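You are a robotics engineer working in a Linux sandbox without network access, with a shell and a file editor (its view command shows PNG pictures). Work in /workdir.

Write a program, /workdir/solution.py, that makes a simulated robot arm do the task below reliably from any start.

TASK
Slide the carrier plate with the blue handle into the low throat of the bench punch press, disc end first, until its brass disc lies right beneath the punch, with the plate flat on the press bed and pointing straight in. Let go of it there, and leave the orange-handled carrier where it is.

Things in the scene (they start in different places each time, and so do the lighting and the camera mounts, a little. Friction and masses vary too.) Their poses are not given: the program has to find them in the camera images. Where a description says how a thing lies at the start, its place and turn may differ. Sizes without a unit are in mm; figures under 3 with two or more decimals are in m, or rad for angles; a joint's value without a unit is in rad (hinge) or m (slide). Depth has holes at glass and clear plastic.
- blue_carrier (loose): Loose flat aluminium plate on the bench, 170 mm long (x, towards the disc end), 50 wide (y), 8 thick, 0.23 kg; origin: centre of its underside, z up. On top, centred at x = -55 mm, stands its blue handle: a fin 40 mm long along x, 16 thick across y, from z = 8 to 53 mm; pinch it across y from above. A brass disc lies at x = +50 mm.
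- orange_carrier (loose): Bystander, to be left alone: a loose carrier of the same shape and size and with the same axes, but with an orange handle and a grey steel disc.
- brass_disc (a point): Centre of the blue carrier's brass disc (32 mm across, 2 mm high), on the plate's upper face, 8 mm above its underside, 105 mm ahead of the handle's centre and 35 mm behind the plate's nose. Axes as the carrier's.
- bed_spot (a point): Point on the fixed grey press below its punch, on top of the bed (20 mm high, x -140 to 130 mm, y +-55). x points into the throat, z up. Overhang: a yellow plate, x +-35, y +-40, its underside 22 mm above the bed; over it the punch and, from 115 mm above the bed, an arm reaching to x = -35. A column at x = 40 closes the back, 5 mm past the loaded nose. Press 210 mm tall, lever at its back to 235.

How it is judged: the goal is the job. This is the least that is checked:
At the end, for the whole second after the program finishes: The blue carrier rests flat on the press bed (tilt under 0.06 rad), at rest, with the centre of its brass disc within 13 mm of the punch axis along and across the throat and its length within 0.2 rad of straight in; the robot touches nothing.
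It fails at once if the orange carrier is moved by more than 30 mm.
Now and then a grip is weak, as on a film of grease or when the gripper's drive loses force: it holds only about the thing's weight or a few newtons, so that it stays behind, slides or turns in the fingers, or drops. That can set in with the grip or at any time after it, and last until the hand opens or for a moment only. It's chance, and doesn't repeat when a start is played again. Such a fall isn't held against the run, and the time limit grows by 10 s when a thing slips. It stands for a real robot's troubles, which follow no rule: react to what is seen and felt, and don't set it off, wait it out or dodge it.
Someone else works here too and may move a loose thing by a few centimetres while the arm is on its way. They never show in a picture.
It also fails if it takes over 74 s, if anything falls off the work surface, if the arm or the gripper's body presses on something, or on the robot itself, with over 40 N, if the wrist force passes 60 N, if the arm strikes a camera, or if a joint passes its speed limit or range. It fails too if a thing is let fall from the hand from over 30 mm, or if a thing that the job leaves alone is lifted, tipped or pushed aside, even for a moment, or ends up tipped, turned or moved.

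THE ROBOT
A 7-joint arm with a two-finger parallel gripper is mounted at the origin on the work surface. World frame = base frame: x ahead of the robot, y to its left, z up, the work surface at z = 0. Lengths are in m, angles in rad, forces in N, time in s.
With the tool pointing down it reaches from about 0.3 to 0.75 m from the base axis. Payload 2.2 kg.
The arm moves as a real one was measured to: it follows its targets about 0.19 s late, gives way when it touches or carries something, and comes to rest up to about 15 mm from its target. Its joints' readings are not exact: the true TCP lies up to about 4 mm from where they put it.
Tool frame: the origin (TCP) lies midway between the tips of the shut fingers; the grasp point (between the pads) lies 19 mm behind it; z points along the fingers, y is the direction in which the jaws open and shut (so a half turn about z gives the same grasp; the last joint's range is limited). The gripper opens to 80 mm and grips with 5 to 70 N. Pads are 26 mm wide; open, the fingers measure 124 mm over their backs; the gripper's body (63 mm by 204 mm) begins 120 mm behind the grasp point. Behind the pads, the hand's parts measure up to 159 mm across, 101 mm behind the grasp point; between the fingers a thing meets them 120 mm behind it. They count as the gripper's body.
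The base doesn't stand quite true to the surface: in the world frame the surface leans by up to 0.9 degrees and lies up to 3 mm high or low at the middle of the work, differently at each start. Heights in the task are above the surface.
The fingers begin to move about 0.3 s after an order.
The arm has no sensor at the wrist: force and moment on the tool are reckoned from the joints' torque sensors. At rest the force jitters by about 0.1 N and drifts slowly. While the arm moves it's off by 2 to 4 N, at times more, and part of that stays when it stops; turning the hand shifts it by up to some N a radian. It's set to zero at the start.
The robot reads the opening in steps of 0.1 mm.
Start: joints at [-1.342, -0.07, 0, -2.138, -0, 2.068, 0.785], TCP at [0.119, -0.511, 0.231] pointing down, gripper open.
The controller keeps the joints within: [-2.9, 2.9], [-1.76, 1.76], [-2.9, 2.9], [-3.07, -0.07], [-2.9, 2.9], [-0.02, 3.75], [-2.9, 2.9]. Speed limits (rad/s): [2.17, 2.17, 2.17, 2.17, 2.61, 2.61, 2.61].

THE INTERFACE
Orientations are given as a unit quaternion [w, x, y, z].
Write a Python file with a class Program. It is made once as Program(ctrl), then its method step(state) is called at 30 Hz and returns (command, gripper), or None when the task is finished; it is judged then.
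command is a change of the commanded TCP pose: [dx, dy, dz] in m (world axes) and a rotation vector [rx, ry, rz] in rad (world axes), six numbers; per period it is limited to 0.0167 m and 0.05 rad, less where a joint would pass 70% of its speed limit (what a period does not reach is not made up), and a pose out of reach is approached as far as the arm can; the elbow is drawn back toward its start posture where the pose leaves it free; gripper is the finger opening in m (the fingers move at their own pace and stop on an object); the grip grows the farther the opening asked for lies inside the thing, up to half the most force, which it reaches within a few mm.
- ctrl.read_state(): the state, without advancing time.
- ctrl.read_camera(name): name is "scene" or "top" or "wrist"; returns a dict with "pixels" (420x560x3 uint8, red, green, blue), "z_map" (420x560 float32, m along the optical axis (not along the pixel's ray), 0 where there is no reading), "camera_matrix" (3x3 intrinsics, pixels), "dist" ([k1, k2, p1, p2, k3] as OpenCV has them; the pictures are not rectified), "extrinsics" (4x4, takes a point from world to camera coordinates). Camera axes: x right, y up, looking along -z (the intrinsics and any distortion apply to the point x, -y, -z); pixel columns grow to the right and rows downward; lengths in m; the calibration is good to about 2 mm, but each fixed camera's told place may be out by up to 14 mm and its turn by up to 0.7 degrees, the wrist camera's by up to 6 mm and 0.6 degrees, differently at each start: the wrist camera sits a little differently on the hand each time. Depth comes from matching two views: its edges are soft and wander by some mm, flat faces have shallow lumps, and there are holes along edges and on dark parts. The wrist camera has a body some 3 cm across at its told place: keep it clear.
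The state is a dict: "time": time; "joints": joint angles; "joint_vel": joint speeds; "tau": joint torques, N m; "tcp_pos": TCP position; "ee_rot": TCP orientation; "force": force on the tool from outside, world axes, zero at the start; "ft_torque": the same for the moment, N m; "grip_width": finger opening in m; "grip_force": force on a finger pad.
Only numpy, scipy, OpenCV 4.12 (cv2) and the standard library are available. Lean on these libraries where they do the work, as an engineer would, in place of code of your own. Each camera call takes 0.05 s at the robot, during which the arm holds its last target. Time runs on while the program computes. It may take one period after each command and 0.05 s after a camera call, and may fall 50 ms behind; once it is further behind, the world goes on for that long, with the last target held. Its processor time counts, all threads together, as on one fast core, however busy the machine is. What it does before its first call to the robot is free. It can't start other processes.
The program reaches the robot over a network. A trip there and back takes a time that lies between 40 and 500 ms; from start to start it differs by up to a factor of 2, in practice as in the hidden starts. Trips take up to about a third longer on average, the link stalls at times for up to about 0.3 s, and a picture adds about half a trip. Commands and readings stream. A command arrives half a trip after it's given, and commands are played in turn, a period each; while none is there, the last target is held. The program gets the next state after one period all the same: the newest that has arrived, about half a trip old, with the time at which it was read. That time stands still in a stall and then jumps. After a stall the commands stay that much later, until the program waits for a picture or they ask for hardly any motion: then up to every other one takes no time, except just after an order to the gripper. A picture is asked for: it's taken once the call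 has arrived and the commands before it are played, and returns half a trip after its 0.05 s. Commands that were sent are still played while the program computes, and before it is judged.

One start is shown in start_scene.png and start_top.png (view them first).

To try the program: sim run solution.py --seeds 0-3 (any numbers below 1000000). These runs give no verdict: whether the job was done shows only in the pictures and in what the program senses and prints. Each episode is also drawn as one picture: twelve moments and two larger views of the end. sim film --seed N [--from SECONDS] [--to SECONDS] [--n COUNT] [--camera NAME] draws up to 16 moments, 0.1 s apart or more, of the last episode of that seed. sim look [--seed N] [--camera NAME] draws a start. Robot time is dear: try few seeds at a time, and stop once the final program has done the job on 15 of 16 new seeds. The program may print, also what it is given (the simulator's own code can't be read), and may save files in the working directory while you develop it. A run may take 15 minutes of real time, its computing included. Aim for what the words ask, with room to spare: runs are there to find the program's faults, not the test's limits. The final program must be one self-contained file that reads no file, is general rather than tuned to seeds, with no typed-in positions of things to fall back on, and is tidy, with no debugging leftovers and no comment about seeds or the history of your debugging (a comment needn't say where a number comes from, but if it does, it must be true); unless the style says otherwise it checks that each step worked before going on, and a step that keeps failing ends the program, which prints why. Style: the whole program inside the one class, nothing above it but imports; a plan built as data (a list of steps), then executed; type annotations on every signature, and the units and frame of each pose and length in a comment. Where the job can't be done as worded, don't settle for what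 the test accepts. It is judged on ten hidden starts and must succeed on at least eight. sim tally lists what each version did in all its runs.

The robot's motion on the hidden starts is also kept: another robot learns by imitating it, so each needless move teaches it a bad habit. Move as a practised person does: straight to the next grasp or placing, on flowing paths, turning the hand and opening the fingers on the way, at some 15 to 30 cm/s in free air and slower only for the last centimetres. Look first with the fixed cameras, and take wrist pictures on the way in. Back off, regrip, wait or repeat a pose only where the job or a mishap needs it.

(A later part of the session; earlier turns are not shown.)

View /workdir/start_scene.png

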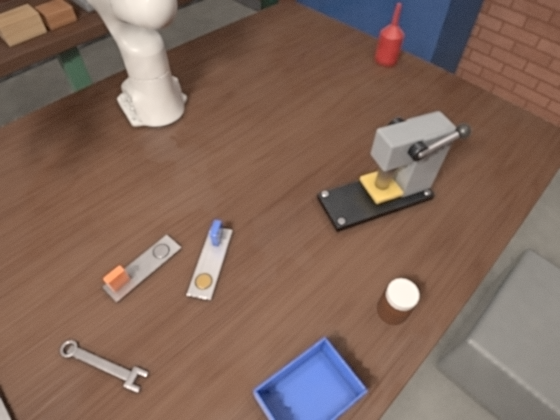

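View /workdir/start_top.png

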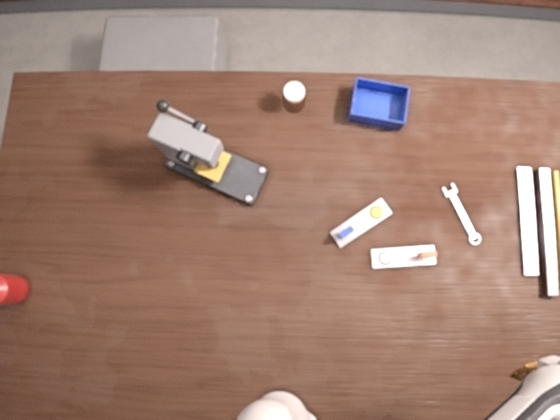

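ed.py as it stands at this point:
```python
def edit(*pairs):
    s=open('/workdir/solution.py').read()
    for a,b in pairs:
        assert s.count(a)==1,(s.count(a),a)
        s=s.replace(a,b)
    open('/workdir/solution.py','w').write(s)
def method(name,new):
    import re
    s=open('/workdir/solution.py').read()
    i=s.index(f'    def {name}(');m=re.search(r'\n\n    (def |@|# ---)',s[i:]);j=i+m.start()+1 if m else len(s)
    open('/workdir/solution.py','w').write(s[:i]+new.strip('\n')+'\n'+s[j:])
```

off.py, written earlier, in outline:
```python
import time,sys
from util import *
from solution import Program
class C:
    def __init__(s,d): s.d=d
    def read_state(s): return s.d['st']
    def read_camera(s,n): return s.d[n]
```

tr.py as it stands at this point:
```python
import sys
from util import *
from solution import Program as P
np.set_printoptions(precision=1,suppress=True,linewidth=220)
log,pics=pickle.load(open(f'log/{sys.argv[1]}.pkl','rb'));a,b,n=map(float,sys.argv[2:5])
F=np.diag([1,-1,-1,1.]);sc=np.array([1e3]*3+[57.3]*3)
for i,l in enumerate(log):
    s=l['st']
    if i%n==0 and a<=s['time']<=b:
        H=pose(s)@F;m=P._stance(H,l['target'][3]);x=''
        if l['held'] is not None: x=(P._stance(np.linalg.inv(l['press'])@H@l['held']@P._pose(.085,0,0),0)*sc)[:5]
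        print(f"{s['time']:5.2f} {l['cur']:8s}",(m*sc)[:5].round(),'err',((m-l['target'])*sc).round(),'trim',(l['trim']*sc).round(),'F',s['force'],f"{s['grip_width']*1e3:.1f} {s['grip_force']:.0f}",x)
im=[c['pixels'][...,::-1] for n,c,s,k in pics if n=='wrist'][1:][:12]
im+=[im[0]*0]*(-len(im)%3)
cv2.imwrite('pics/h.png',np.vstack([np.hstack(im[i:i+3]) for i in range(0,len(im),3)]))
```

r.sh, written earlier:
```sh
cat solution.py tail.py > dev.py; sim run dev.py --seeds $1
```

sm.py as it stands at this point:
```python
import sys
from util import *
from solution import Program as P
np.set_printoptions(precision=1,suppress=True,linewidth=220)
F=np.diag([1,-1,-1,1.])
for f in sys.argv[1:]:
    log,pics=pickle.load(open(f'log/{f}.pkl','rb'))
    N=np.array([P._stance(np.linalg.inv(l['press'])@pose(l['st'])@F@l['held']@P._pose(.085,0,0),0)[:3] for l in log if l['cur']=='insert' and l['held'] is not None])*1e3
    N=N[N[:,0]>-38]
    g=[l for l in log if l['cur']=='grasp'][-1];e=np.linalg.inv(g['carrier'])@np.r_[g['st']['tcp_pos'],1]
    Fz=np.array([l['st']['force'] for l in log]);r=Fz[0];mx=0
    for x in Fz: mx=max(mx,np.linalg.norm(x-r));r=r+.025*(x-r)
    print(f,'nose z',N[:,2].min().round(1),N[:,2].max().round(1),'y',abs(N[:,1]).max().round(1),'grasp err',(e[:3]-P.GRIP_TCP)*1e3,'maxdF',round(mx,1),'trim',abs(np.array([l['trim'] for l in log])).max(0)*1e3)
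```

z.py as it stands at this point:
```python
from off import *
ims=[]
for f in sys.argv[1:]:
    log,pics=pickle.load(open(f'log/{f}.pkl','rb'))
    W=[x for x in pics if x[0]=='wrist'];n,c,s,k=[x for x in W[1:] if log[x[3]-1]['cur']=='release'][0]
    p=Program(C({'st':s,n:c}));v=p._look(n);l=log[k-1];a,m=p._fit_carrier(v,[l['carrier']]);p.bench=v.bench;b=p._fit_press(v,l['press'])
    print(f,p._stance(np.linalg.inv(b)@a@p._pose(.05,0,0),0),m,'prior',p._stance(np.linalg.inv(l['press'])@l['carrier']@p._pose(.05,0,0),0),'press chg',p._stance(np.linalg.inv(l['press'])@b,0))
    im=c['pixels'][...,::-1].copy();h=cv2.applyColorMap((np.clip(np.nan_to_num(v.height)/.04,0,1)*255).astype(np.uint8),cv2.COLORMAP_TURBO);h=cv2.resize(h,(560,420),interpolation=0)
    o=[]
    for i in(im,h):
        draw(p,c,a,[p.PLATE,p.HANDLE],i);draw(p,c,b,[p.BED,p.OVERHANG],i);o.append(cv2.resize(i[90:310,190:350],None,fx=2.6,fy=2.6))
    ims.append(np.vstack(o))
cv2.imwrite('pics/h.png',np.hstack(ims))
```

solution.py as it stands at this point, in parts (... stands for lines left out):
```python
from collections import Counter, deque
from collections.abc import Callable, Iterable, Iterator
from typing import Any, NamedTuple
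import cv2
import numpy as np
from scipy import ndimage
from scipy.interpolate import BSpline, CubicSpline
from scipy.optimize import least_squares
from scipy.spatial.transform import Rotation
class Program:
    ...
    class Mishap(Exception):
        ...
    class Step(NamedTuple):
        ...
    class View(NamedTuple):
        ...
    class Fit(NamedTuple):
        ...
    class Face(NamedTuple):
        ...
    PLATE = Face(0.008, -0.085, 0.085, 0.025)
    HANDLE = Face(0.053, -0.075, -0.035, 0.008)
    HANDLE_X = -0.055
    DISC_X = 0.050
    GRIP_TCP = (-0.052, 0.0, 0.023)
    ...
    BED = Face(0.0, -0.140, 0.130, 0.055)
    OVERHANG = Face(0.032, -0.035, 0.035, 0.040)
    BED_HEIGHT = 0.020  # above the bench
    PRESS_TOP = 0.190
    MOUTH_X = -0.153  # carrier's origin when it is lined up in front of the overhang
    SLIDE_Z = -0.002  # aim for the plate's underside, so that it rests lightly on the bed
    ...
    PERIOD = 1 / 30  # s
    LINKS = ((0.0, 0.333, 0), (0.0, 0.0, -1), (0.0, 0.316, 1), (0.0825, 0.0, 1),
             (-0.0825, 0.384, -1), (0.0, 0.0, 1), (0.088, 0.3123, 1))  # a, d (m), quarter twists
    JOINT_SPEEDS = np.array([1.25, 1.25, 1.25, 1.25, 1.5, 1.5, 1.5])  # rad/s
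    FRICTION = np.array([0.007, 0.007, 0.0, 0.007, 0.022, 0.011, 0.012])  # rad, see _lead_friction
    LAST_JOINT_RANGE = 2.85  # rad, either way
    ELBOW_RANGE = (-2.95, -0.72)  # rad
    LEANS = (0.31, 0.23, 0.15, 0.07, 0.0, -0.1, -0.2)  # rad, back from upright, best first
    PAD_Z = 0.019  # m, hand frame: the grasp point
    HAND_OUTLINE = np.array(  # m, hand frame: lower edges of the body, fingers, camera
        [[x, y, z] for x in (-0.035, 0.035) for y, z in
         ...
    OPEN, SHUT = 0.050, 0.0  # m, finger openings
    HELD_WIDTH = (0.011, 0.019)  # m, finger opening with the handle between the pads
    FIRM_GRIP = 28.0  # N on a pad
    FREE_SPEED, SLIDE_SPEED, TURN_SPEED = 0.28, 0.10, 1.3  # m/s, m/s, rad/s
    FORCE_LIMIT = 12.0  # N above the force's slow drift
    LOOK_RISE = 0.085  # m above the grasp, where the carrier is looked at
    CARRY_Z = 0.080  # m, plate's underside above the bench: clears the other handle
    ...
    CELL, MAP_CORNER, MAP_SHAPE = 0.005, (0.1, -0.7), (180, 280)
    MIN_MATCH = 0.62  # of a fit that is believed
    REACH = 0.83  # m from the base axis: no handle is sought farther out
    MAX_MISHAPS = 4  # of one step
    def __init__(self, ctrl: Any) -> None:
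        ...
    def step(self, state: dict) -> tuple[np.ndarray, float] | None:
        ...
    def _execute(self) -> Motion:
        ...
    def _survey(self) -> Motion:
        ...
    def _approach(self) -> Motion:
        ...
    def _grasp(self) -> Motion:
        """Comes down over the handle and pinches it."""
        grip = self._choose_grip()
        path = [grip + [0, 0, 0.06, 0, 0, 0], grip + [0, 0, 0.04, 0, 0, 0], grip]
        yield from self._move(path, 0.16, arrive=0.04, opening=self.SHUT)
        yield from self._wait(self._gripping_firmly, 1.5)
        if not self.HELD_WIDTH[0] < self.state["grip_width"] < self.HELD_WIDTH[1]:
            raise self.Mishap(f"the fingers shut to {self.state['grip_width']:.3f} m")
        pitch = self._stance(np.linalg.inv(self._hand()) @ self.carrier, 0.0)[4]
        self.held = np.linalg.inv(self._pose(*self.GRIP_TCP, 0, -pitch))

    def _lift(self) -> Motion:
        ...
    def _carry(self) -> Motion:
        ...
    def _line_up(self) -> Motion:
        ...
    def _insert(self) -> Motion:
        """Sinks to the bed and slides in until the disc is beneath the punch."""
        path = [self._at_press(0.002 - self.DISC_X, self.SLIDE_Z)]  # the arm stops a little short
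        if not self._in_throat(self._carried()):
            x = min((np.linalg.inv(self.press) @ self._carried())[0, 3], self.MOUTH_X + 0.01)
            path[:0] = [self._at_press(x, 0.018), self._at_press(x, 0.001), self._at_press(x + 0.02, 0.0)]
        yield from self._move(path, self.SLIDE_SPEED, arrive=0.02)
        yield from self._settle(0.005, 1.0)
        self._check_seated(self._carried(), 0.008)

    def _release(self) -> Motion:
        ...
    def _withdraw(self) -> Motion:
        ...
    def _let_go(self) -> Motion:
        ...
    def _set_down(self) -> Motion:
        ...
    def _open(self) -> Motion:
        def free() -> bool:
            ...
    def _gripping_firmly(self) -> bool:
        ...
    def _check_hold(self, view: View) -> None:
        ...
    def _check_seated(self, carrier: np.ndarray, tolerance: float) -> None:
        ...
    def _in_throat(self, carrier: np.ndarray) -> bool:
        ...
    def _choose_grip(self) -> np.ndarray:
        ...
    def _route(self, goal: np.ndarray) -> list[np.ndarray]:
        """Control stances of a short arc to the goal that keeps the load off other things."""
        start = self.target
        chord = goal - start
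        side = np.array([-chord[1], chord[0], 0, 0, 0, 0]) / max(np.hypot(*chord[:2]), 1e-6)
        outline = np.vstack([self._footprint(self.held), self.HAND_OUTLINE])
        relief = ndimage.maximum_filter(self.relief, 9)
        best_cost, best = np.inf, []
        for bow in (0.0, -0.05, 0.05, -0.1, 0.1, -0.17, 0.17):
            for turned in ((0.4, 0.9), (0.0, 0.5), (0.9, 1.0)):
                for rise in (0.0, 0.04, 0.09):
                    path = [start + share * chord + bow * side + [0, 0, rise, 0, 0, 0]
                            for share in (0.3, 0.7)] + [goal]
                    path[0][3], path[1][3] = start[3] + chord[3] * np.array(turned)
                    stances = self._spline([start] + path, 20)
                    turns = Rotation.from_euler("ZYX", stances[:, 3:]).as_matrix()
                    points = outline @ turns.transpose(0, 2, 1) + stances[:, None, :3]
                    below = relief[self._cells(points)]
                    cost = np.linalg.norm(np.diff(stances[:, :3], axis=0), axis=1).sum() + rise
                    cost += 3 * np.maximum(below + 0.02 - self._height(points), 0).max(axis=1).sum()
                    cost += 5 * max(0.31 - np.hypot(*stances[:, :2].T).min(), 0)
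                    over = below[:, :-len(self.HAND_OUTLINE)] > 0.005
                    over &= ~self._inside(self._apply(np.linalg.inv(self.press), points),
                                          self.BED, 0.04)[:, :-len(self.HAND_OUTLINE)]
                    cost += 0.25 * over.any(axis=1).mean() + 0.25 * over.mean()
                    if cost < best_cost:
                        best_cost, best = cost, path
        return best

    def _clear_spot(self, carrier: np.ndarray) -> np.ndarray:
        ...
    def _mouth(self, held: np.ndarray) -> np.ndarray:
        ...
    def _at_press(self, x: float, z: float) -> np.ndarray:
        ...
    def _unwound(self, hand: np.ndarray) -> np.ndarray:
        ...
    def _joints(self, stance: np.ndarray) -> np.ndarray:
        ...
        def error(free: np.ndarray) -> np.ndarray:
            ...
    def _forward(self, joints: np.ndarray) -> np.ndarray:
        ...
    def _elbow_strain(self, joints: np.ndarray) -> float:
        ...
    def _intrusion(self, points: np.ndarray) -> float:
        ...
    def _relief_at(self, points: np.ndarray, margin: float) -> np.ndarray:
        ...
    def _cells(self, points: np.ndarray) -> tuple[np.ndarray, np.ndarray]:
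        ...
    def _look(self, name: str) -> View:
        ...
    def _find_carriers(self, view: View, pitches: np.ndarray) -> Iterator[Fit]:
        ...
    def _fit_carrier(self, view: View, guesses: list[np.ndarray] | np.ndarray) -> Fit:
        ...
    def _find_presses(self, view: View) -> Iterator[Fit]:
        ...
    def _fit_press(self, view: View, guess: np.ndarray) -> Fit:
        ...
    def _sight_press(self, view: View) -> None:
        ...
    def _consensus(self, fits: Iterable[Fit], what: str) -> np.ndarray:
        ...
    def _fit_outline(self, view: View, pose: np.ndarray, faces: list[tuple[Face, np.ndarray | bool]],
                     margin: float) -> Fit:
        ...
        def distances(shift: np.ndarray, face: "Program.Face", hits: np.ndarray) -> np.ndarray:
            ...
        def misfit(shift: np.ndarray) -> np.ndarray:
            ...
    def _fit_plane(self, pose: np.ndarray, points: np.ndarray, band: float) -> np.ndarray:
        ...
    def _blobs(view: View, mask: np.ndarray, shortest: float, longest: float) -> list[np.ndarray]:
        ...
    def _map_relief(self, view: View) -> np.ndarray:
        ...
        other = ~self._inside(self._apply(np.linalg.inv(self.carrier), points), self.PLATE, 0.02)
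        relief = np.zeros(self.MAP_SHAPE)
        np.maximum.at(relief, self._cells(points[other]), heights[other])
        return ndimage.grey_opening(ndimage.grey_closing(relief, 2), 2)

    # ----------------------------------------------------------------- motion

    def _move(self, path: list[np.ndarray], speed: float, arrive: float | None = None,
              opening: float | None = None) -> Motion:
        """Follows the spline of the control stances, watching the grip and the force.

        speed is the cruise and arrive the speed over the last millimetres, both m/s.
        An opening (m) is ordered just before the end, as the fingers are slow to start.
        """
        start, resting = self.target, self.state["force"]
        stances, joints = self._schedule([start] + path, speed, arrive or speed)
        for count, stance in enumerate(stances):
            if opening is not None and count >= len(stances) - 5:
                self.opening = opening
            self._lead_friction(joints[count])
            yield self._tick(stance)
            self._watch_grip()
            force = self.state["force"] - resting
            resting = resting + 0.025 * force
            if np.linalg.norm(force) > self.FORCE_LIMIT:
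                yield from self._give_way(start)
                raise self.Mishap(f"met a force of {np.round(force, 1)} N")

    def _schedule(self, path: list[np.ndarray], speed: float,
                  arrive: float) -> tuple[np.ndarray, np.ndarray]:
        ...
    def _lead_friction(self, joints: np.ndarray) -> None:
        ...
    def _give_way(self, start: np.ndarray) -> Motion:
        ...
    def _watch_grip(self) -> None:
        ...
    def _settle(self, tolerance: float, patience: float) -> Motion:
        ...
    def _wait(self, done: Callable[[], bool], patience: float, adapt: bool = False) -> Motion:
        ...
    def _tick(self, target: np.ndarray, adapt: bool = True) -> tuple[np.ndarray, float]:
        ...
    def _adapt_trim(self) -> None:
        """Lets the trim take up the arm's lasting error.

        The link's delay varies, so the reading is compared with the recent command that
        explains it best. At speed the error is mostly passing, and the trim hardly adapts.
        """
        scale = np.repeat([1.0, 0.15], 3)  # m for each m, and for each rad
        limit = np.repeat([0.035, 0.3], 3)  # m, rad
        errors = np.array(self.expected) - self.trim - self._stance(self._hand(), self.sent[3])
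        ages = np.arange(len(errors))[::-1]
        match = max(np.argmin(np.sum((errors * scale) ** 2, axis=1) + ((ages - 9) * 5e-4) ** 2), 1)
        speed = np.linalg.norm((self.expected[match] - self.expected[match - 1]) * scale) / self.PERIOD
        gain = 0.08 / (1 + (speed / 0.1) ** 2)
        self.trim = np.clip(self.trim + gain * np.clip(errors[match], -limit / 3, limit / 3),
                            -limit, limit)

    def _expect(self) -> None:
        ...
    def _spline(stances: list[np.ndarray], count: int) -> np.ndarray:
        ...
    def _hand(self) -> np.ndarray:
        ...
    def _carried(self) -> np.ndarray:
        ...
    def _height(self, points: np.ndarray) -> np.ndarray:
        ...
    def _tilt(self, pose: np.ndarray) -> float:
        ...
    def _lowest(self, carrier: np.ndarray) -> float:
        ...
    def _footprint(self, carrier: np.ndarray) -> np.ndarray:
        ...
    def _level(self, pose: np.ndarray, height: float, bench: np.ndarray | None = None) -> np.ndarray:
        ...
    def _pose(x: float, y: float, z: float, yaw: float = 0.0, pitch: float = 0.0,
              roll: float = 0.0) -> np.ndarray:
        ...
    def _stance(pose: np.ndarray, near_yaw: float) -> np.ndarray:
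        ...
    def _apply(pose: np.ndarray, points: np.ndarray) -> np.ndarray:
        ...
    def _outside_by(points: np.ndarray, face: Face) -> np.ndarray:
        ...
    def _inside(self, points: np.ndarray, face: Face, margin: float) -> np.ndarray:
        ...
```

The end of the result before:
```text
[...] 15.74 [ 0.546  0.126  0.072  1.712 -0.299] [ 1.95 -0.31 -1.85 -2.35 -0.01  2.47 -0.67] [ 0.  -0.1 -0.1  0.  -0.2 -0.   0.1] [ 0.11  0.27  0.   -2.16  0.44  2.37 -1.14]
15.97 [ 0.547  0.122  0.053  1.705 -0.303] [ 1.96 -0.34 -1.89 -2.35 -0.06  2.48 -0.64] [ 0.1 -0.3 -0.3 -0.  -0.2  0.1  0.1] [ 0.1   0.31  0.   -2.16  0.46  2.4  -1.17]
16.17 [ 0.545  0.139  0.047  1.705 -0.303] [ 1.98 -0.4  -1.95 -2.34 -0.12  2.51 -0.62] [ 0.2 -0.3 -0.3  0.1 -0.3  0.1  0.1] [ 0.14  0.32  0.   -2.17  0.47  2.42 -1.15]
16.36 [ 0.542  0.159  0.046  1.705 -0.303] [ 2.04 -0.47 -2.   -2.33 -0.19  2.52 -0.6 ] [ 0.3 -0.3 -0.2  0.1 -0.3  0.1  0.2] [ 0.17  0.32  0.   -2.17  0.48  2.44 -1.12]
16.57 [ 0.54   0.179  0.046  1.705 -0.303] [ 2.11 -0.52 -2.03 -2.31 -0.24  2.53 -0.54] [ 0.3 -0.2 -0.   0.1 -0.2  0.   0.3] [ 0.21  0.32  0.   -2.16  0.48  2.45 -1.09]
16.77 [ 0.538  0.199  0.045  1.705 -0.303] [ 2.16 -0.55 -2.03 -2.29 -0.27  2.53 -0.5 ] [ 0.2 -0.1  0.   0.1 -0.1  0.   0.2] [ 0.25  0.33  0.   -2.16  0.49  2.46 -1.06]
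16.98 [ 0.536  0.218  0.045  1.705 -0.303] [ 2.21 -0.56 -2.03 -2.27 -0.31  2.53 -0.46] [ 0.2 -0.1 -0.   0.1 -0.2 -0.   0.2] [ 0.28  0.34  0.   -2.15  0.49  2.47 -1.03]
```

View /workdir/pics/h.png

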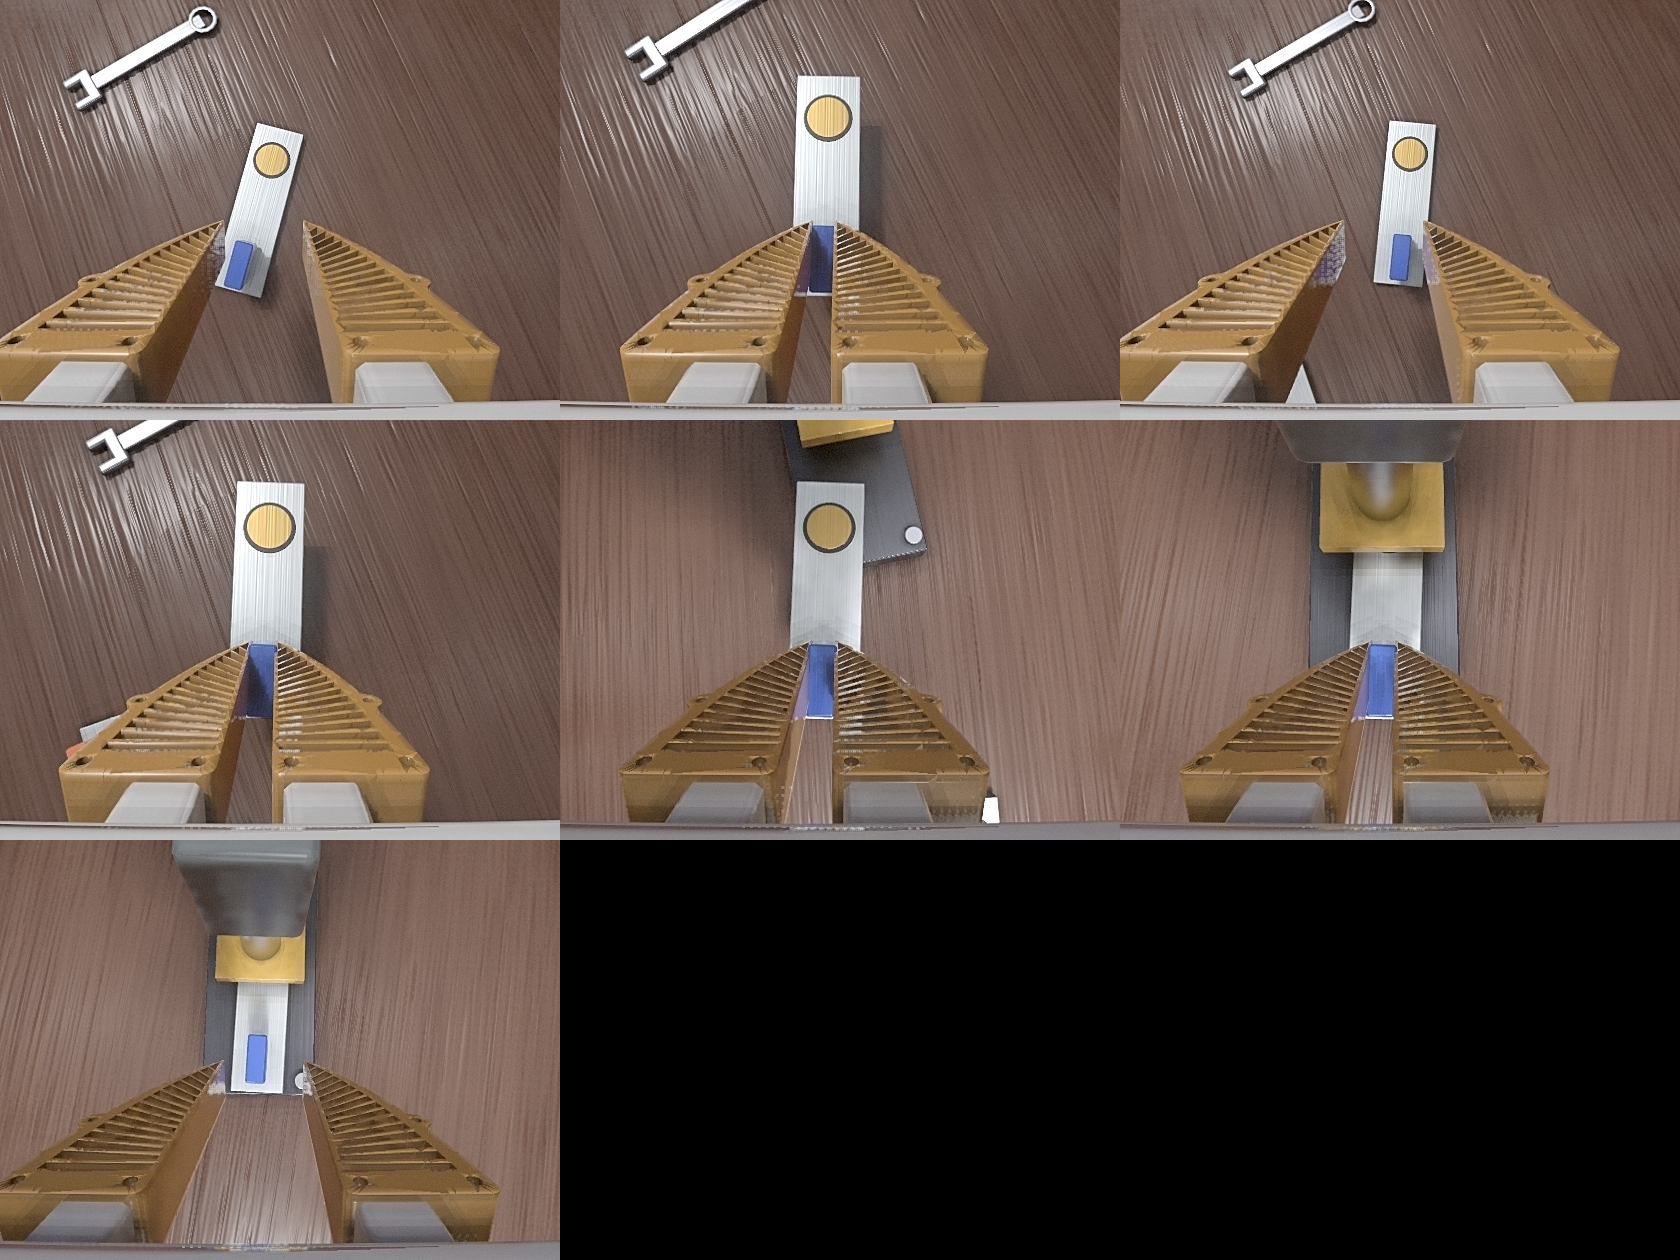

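```bash
cd /workdir; python3 - <<'E'
from ed import *
edit(('''arrive=0.04, opening=self.SHUT)
''','''arrive=0.04)
        yield from self._settle(0.01, 1.5)
        self.opening = self.SHUT
'''),
('yield from self._wait(self._gripping_firmly, 1.5)','yield from self._wait(self._gripping_firmly, 1.7)'),
('''arrive: float | None = None,
              opening: float | None = None) -> Motion:''','''arrive: float | None = None) -> Motion:'''),
('''        An opening (m) is ordered just before the end, as the fingers are slow to start.
''',''),
('''        stances, joints = self._schedule([start] + path, speed, arrive or speed)
        for count, stance in enumerate(stances):
            if opening is not None and count >= len(stances) - 5:
                self.opening = opening
            self._lead_friction(joints[count])
''','''        for stance, joints in zip(*self._schedule([start] + path, speed, arrive or speed)):
            self._lead_friction(joints)
'''),
('''        path = [self._at_press(0.002''','''        yield from self._settle(0.02, 2.0)
        path = [self._at_press(0.002'''),
('np.repeat([0.035, 0.3], 3)','np.repeat([0.06, 0.36], 3)'),
('-limit / 3, limit / 3','-limit / 4, limit / 4'),
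('''                    cost += 5 * max(0.31 - np.hypot(*stances[:, :2].T).min(), 0)
''','''                    # Turning with the wrist near the base swings the whole shoulder round.
                    wrist = np.hypot(*(stances[:, :2] + 0.31 * turns[:, :2, 2]).T)
                    cost += 4 * (min(wrist[0], wrist[-1], 0.43) - min(wrist.min(), 0.43))
'''),
('yield from self._settle(0.005, 1.0)','yield from self._settle(0.005, 1.5)'),
)
E
sh r.sh 35,53,54 | tee out.txt | grep -v drawn; python3 sm.py $(grep -o 'log .....' out.txt | cut -c5-)
cat > jq.py <<'E'
from off import *
for f in sys.argv[1:]:
    log,pics=pickle.load(open(f'log/{f}.pkl','rb'));Q=np.array([l['st']['joints'] for l in log]);print(f,Q.min(0).round(2),Q.max(0).round(2))
E
python3 jq.py $(grep -o 'log .....' out.txt | cut -c5-)
```

```text
seed 35: ran (16.4 s, 0.61 s of it while the program computed)
  peaks (forces smoothed over 0.04 s; joint_speed as a share of its limit): {'wrist_N': 4.46, 'joint_speed': 0.47}; upsets: ['blue_carrier was moved 22 mm at 3.4 s']
  printed:
      hold lift [ -49.    1.   26.    6. -324.   -7.]
      hold line up [ -49.    1.   26.   -7. -325.   -7.]
      seated [-2.  -0.9  0.8 -0.9  0.1 -3.4]
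      seated [ -1.5  -2.8   0.3 -17.5  -6.8  -5.6]
    Done: the brass disc lies beneath the punch.
      log 494e0 survey@0.0 approach@1.1 grasp@5.3 lift@7.6 carry@8.4 line up@10.0 insert@10.3 release@13.3
seed 53: ran (17.34 s, 0.6 s of it while the program computed)
  peaks (forces smoothed over 0.04 s; joint_speed as a share of its limit): {'wrist_N': 4.72, 'joint_speed': 0.69}
  printed:
      hold lift [ -45.   -0.   30.   16. -326.   -4.]
      hold line up [ -45.   -1.   30.   24. -326.   -8.]
      seated [ 0.   0.1  2.8 -9.  -5.8 -1.8]
      seated [ -1.3  -6.9   0.4 -65.1 -10.5  -1.5]
    Done: the brass disc lies beneath the punch.
      log fe590 survey@0.0 approach@1.2 grasp@3.5 lift@7.0 carry@7.9 line up@11.4 insert@11.9 release@14.3
seed 54: ran (20.03 s, 0.74 s of it while the program computed)
  peaks (forces smoothed over 0.04 s; joint_speed as a share of its limit): {'wrist_N': 3.57, 'joint_speed': 0.6}; upsets: ['blue_carrier was moved 30 mm at 2.6 s']
  printed:
      hold lift False
    6.4 s, lift: the carrier slipped out of the fingers
      hold lift [ -49.   -4.   28.    6. -328.   -5.]
      hold line up [ -48.   -3.   28.    2. -328.   -5.]
      seated [-2.1 -1.1  0.4 -3.6 -0.2 -1.2]
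      seated [ -2.2  -3.3   0.5 -10.6 -10.3  -0.8]
    Done: the brass disc lies beneath the punch.
      log a66cf survey@0.0 approach@1.2 grasp@3.2 lift@5.5 approach@7.1 grasp@7.7 lift@9.8 carry@10.8 line up@14.1 insert@14.5 release@17.0
3 run
494e0 nose z 0.4 1.2 y 6.0 grasp err [2.7 1.3 2.2] maxdF 7.6 trim [ 8.5  8.9  6.8 13.   7.3 12.9]
fe590 nose z 1.8 5.6 y 3.9 grasp err [2.6 1.1 6.2] maxdF 6.4 trim [ 6.4  6.  17.5 25.4 17.7 14.2]
a66cf nose z 0.8 5.5 y 3.9 grasp err [1.6 1.  2.6] maxdF 6.1 trim [ 7.   4.8  8.2 20.8 12.3 11.8]
494e0 [-1.34 -0.11  0.   -2.26 -0.37  1.77 -2.8 ] [-0.3   0.78  0.27 -1.39  0.39  2.39  0.79]
fe590 [-1.34 -0.3  -0.22 -2.58 -0.51  2.07 -1.11] [ 0.16  0.34  0.7  -2.12  0.47  2.83  2.89]
a66cf [-1.34 -0.29  0.   -2.61 -0.77  2.07 -1.14] [-0.02  0.2   0.67 -2.14  0.58  2.88  2.82]
```

```bash
cd /workdir; sed -i "s/b=p._fit_press(v,l\['press'\])/b=p._fit_press(v,l['press']).pose/" z.py; python3 z.py fe590 494e0 a66cf 8ce79; cp pics/h.png pics/z.png; python3 tr.py fe590 4.5 7.2 6|cut -c1-185;python3 tr.py fe590 13.8 17 4|cut -c1-185
```

View /workdir/pics/z.png

```text
fe590 [-0.001 -0.007  0.    -0.065 -0.01  -0.001] 0.9647326507394767 prior [ 0.     0.     0.003 -0.009 -0.006 -0.002] press chg [ 0.002  0.002  0.     0.013 -0.    -0.   ]
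494e0 [-0.002 -0.003  0.    -0.017 -0.007 -0.006] 0.9766454352441614 prior [-0.002 -0.001  0.001 -0.001  0.    -0.003] press chg [ 0.001  0.001  0.001  0.005 -0.002 -0.   ]
a66cf [-0.002 -0.003  0.001 -0.011 -0.01  -0.001] 0.958670260557053 prior [-0.002 -0.001  0.    -0.004 -0.    -0.001] press chg [ 0.002  0.002 -0.     0.007 -0.     0.   ]
8ce79 [-0.003 -0.006  0.    -0.016 -0.006  0.   ] 0.9663941871026339 prior [-0.002 -0.004  0.001  0.002 -0.002 -0.004] press chg [ 0.002  0.002  0.001  0.004 -0.001 -0.001]
 4.59 grasp    [ 438. -210.   63. -114.  -18.] err [-7. -3. 37.  0.  0. -1.] trim [ 3. -1.  2. -1.  0.  0.] F [ 2.7 -1.2  2.4] 50.0 0 
 4.78 grasp    [ 440. -208.   50. -114.  -19.] err [-4. -0. 23.  0. -0. -1.] trim [ 3. -1.  2. -1.  0.  1.] F [3.9 0.  2. ] 50.0 0 
 4.97 grasp    [ 441. -209.   45. -114.  -19.] err [-3. -1. 18.  1. -0. -1.] trim [ 4. -1.  2. -1.  0.  1.] F [1.9 0.5 3.4] 50.0 0 
 5.15 grasp    [ 442. -210.   45. -114.  -19.] err [-3. -2. 19.  0. -0. -1.] trim [ 4. -1.  2. -1.  0.  1.] F [2.  0.2 2. ] 50.0 0 
 5.39 grasp    [ 443. -211.   46. -114.  -19.] err [-2. -3. 19.  0. -0. -0.] trim [ 3. -1. -0. -1.  0.  1.] F [1.3 0.9 1.3] 50.0 0 
 5.58 grasp    [ 443. -211.   46. -114.  -19.] err [-1. -3. 19.  0. -0. -0.] trim [ 4.  0. -5. -1.  1.  1.] F [0.7 1.1 1.6] 50.0 0 
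 5.80 grasp    [ 444. -211.   45. -114.  -19.] err [-1. -4. 18.  0. -0. -0.] trim [ 4.  1. -9. -1.  1.  1.] F [1.  1.4 2.3] 50.0 0 
 5.97 grasp    [ 444. -211.   42. -114.  -19.] err [-1. -3. 15.  0. -0. -0.] trim [  4.   1. -11.  -1.   1.   1.] F [2.4 1.7 3.4] 50.0 0 
 6.20 grasp    [ 444. -211.   37. -114.  -19.] err [-0. -3. 10.  0. -1. -0.] trim [  4.   2. -12.  -1.   1.   1.] F [2.5 1.3 1.7] 50.0 0 
 6.39 grasp    [ 444. -210.   34. -114.  -19.] err [-0. -3.  7.  0. -1. -0.] trim [  4.   2. -12.  -1.   1.   1.] F [2.8 1.  1.8] 50.0 0 
 6.60 grasp    [ 444. -210.   33. -114.  -19.] err [-0. -3.  7.  0. -1. -0.] trim [  4.   2. -12.  -1.   1.   1.] F [2.8 0.9 1.6] 50.0 0 
 6.76 grasp    [ 444. -211.   33. -114.  -19.] err [-0. -3.  7.  0. -1. -0.] trim [  4.   2. -12.  -1.   1.   1.] F [2.6 0.6 1.4] 39.9 0 
 7.00 grasp    [ 444. -210.   33. -114.  -19.] err [-1. -3.  6.  0. -1. -0.] trim [  4.   2. -12.  -1.   1.   1.] F [ 2.2 -0.1  3.9] 16.2 7 
 7.19 lift     [ 445. -210.   33. -114.  -19.] err [  0.  -3. -13.   0.  -1.   0.] trim [  4.   3. -14.  -1.   1.   1.] F [3.  0.1 3.1] 14.1 35 [-648.8  215.6   -6.   148.9   -1.6]
13.88 insert   [535. 231.  55.  97. -19.] err [  2. -10.   7.  -0.  -0.  -0.] trim [  5.  -4. -11.  -0.  -0.  -0.] F [ 2.5 -4.2 -2.4] 14.1 35 [27.1 -1.9  5.6 -0.6 -0.4]
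14.01 insert   [534. 236.  54.  97. -19.] err [ 0. -5.  6. -0. -0. -0.] trim [  5.  -4. -12.  -0.  -0.  -0.] F [ 2.1 -4.9 -3.2] 14.1 35 [32.6 -1.   5.1 -0.5 -0.4]
14.10 insert   [533. 238.  54.  97. -19.] err [-0. -3.  6. -0. -0. -0.] trim [  5.  -4. -12.  -0.  -0.  -0.] F [ 2.7 -4.8 -3.5] 14.1 35 [34.4 -0.5  4.5 -0.5 -0.3]
14.27 insert   [533. 239.  53.  97. -19.] err [-1. -2.  4. -0. -0. -0.] trim [  5.  -5. -13.  -0.  -0.  -0.] F [ 2.4 -4.9 -3. ] 14.1 35 [35.  -0.2  3.2 -0.5 -0.3]
14.42 release  [533. 239.  51.  97. -19.] err [-1. -2.  3. -1. -0. -0.] trim [  5.  -5. -13.  -0.  -0.  -0.] F [ 2.1 -4.5 -3.2] 14.1 35 
14.55 release  [533. 239.  51.  97. -19.] err [-0. -2.  3. -1. -0. -0.] trim [  5.  -5. -13.  -0.  -0.  -0.] F [ 0.9 -4.1 -2.4] 14.1 35 
14.58 release  [533. 239.  51.  97. -19.] err [-0. -2.  2. -1. -0. -0.] trim [  5.  -5. -13.  -0.  -0.  -0.] F [ 0.8 -4.1 -2.4] 14.1 35 
14.81 release  [534. 239.  51.  97. -19.] err [ 0. -2.  3. -1. -0. -0.] trim [  5.  -5. -13.  -0.  -0.  -0.] F [ 1.2 -3.7 -2.7] 14.1 35 
14.91 release  [534. 239.  51.  97. -19.] err [ 1. -1.  2. -1. -0. -0.] trim [ 5. -4. -1.  0. -0. -0.] F [ 0.4 -3.6 -0.4] 20.3 0 
15.08 release  [537. 240.  53.  97. -19.] err [  3.   4. -12.  -0.  -0.  -0.] trim [ 5. -4. -4.  0. -0. -0.] F [ 0.1 -4.1 -0.9] 37.2 0 
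15.19 release  [538. 240.  53.  97. -19.] err [  2.  12. -37.  -0.  -0.  -0.] trim [ 4. -5. -4.  0. -0. -0.] F [-0.2 -4.2 -0.6] 47.3 0 
15.34 release  [541. 241.  57.  97. -19.] err [  4.  20. -57.  -0.  -0.  -1.] trim [ 4. -5. -5.  0. -0.  0.] F [ 0.1 -3.2 -1.6] 49.9 0 
15.47 release  [543. 239.  68.  98. -19.] err [  6.  22. -58.   0.  -0.  -1.] trim [ 3. -5. -5.  0. -0.  0.] F [ 2.6 -3.8 -1.2] 50.0 0
```

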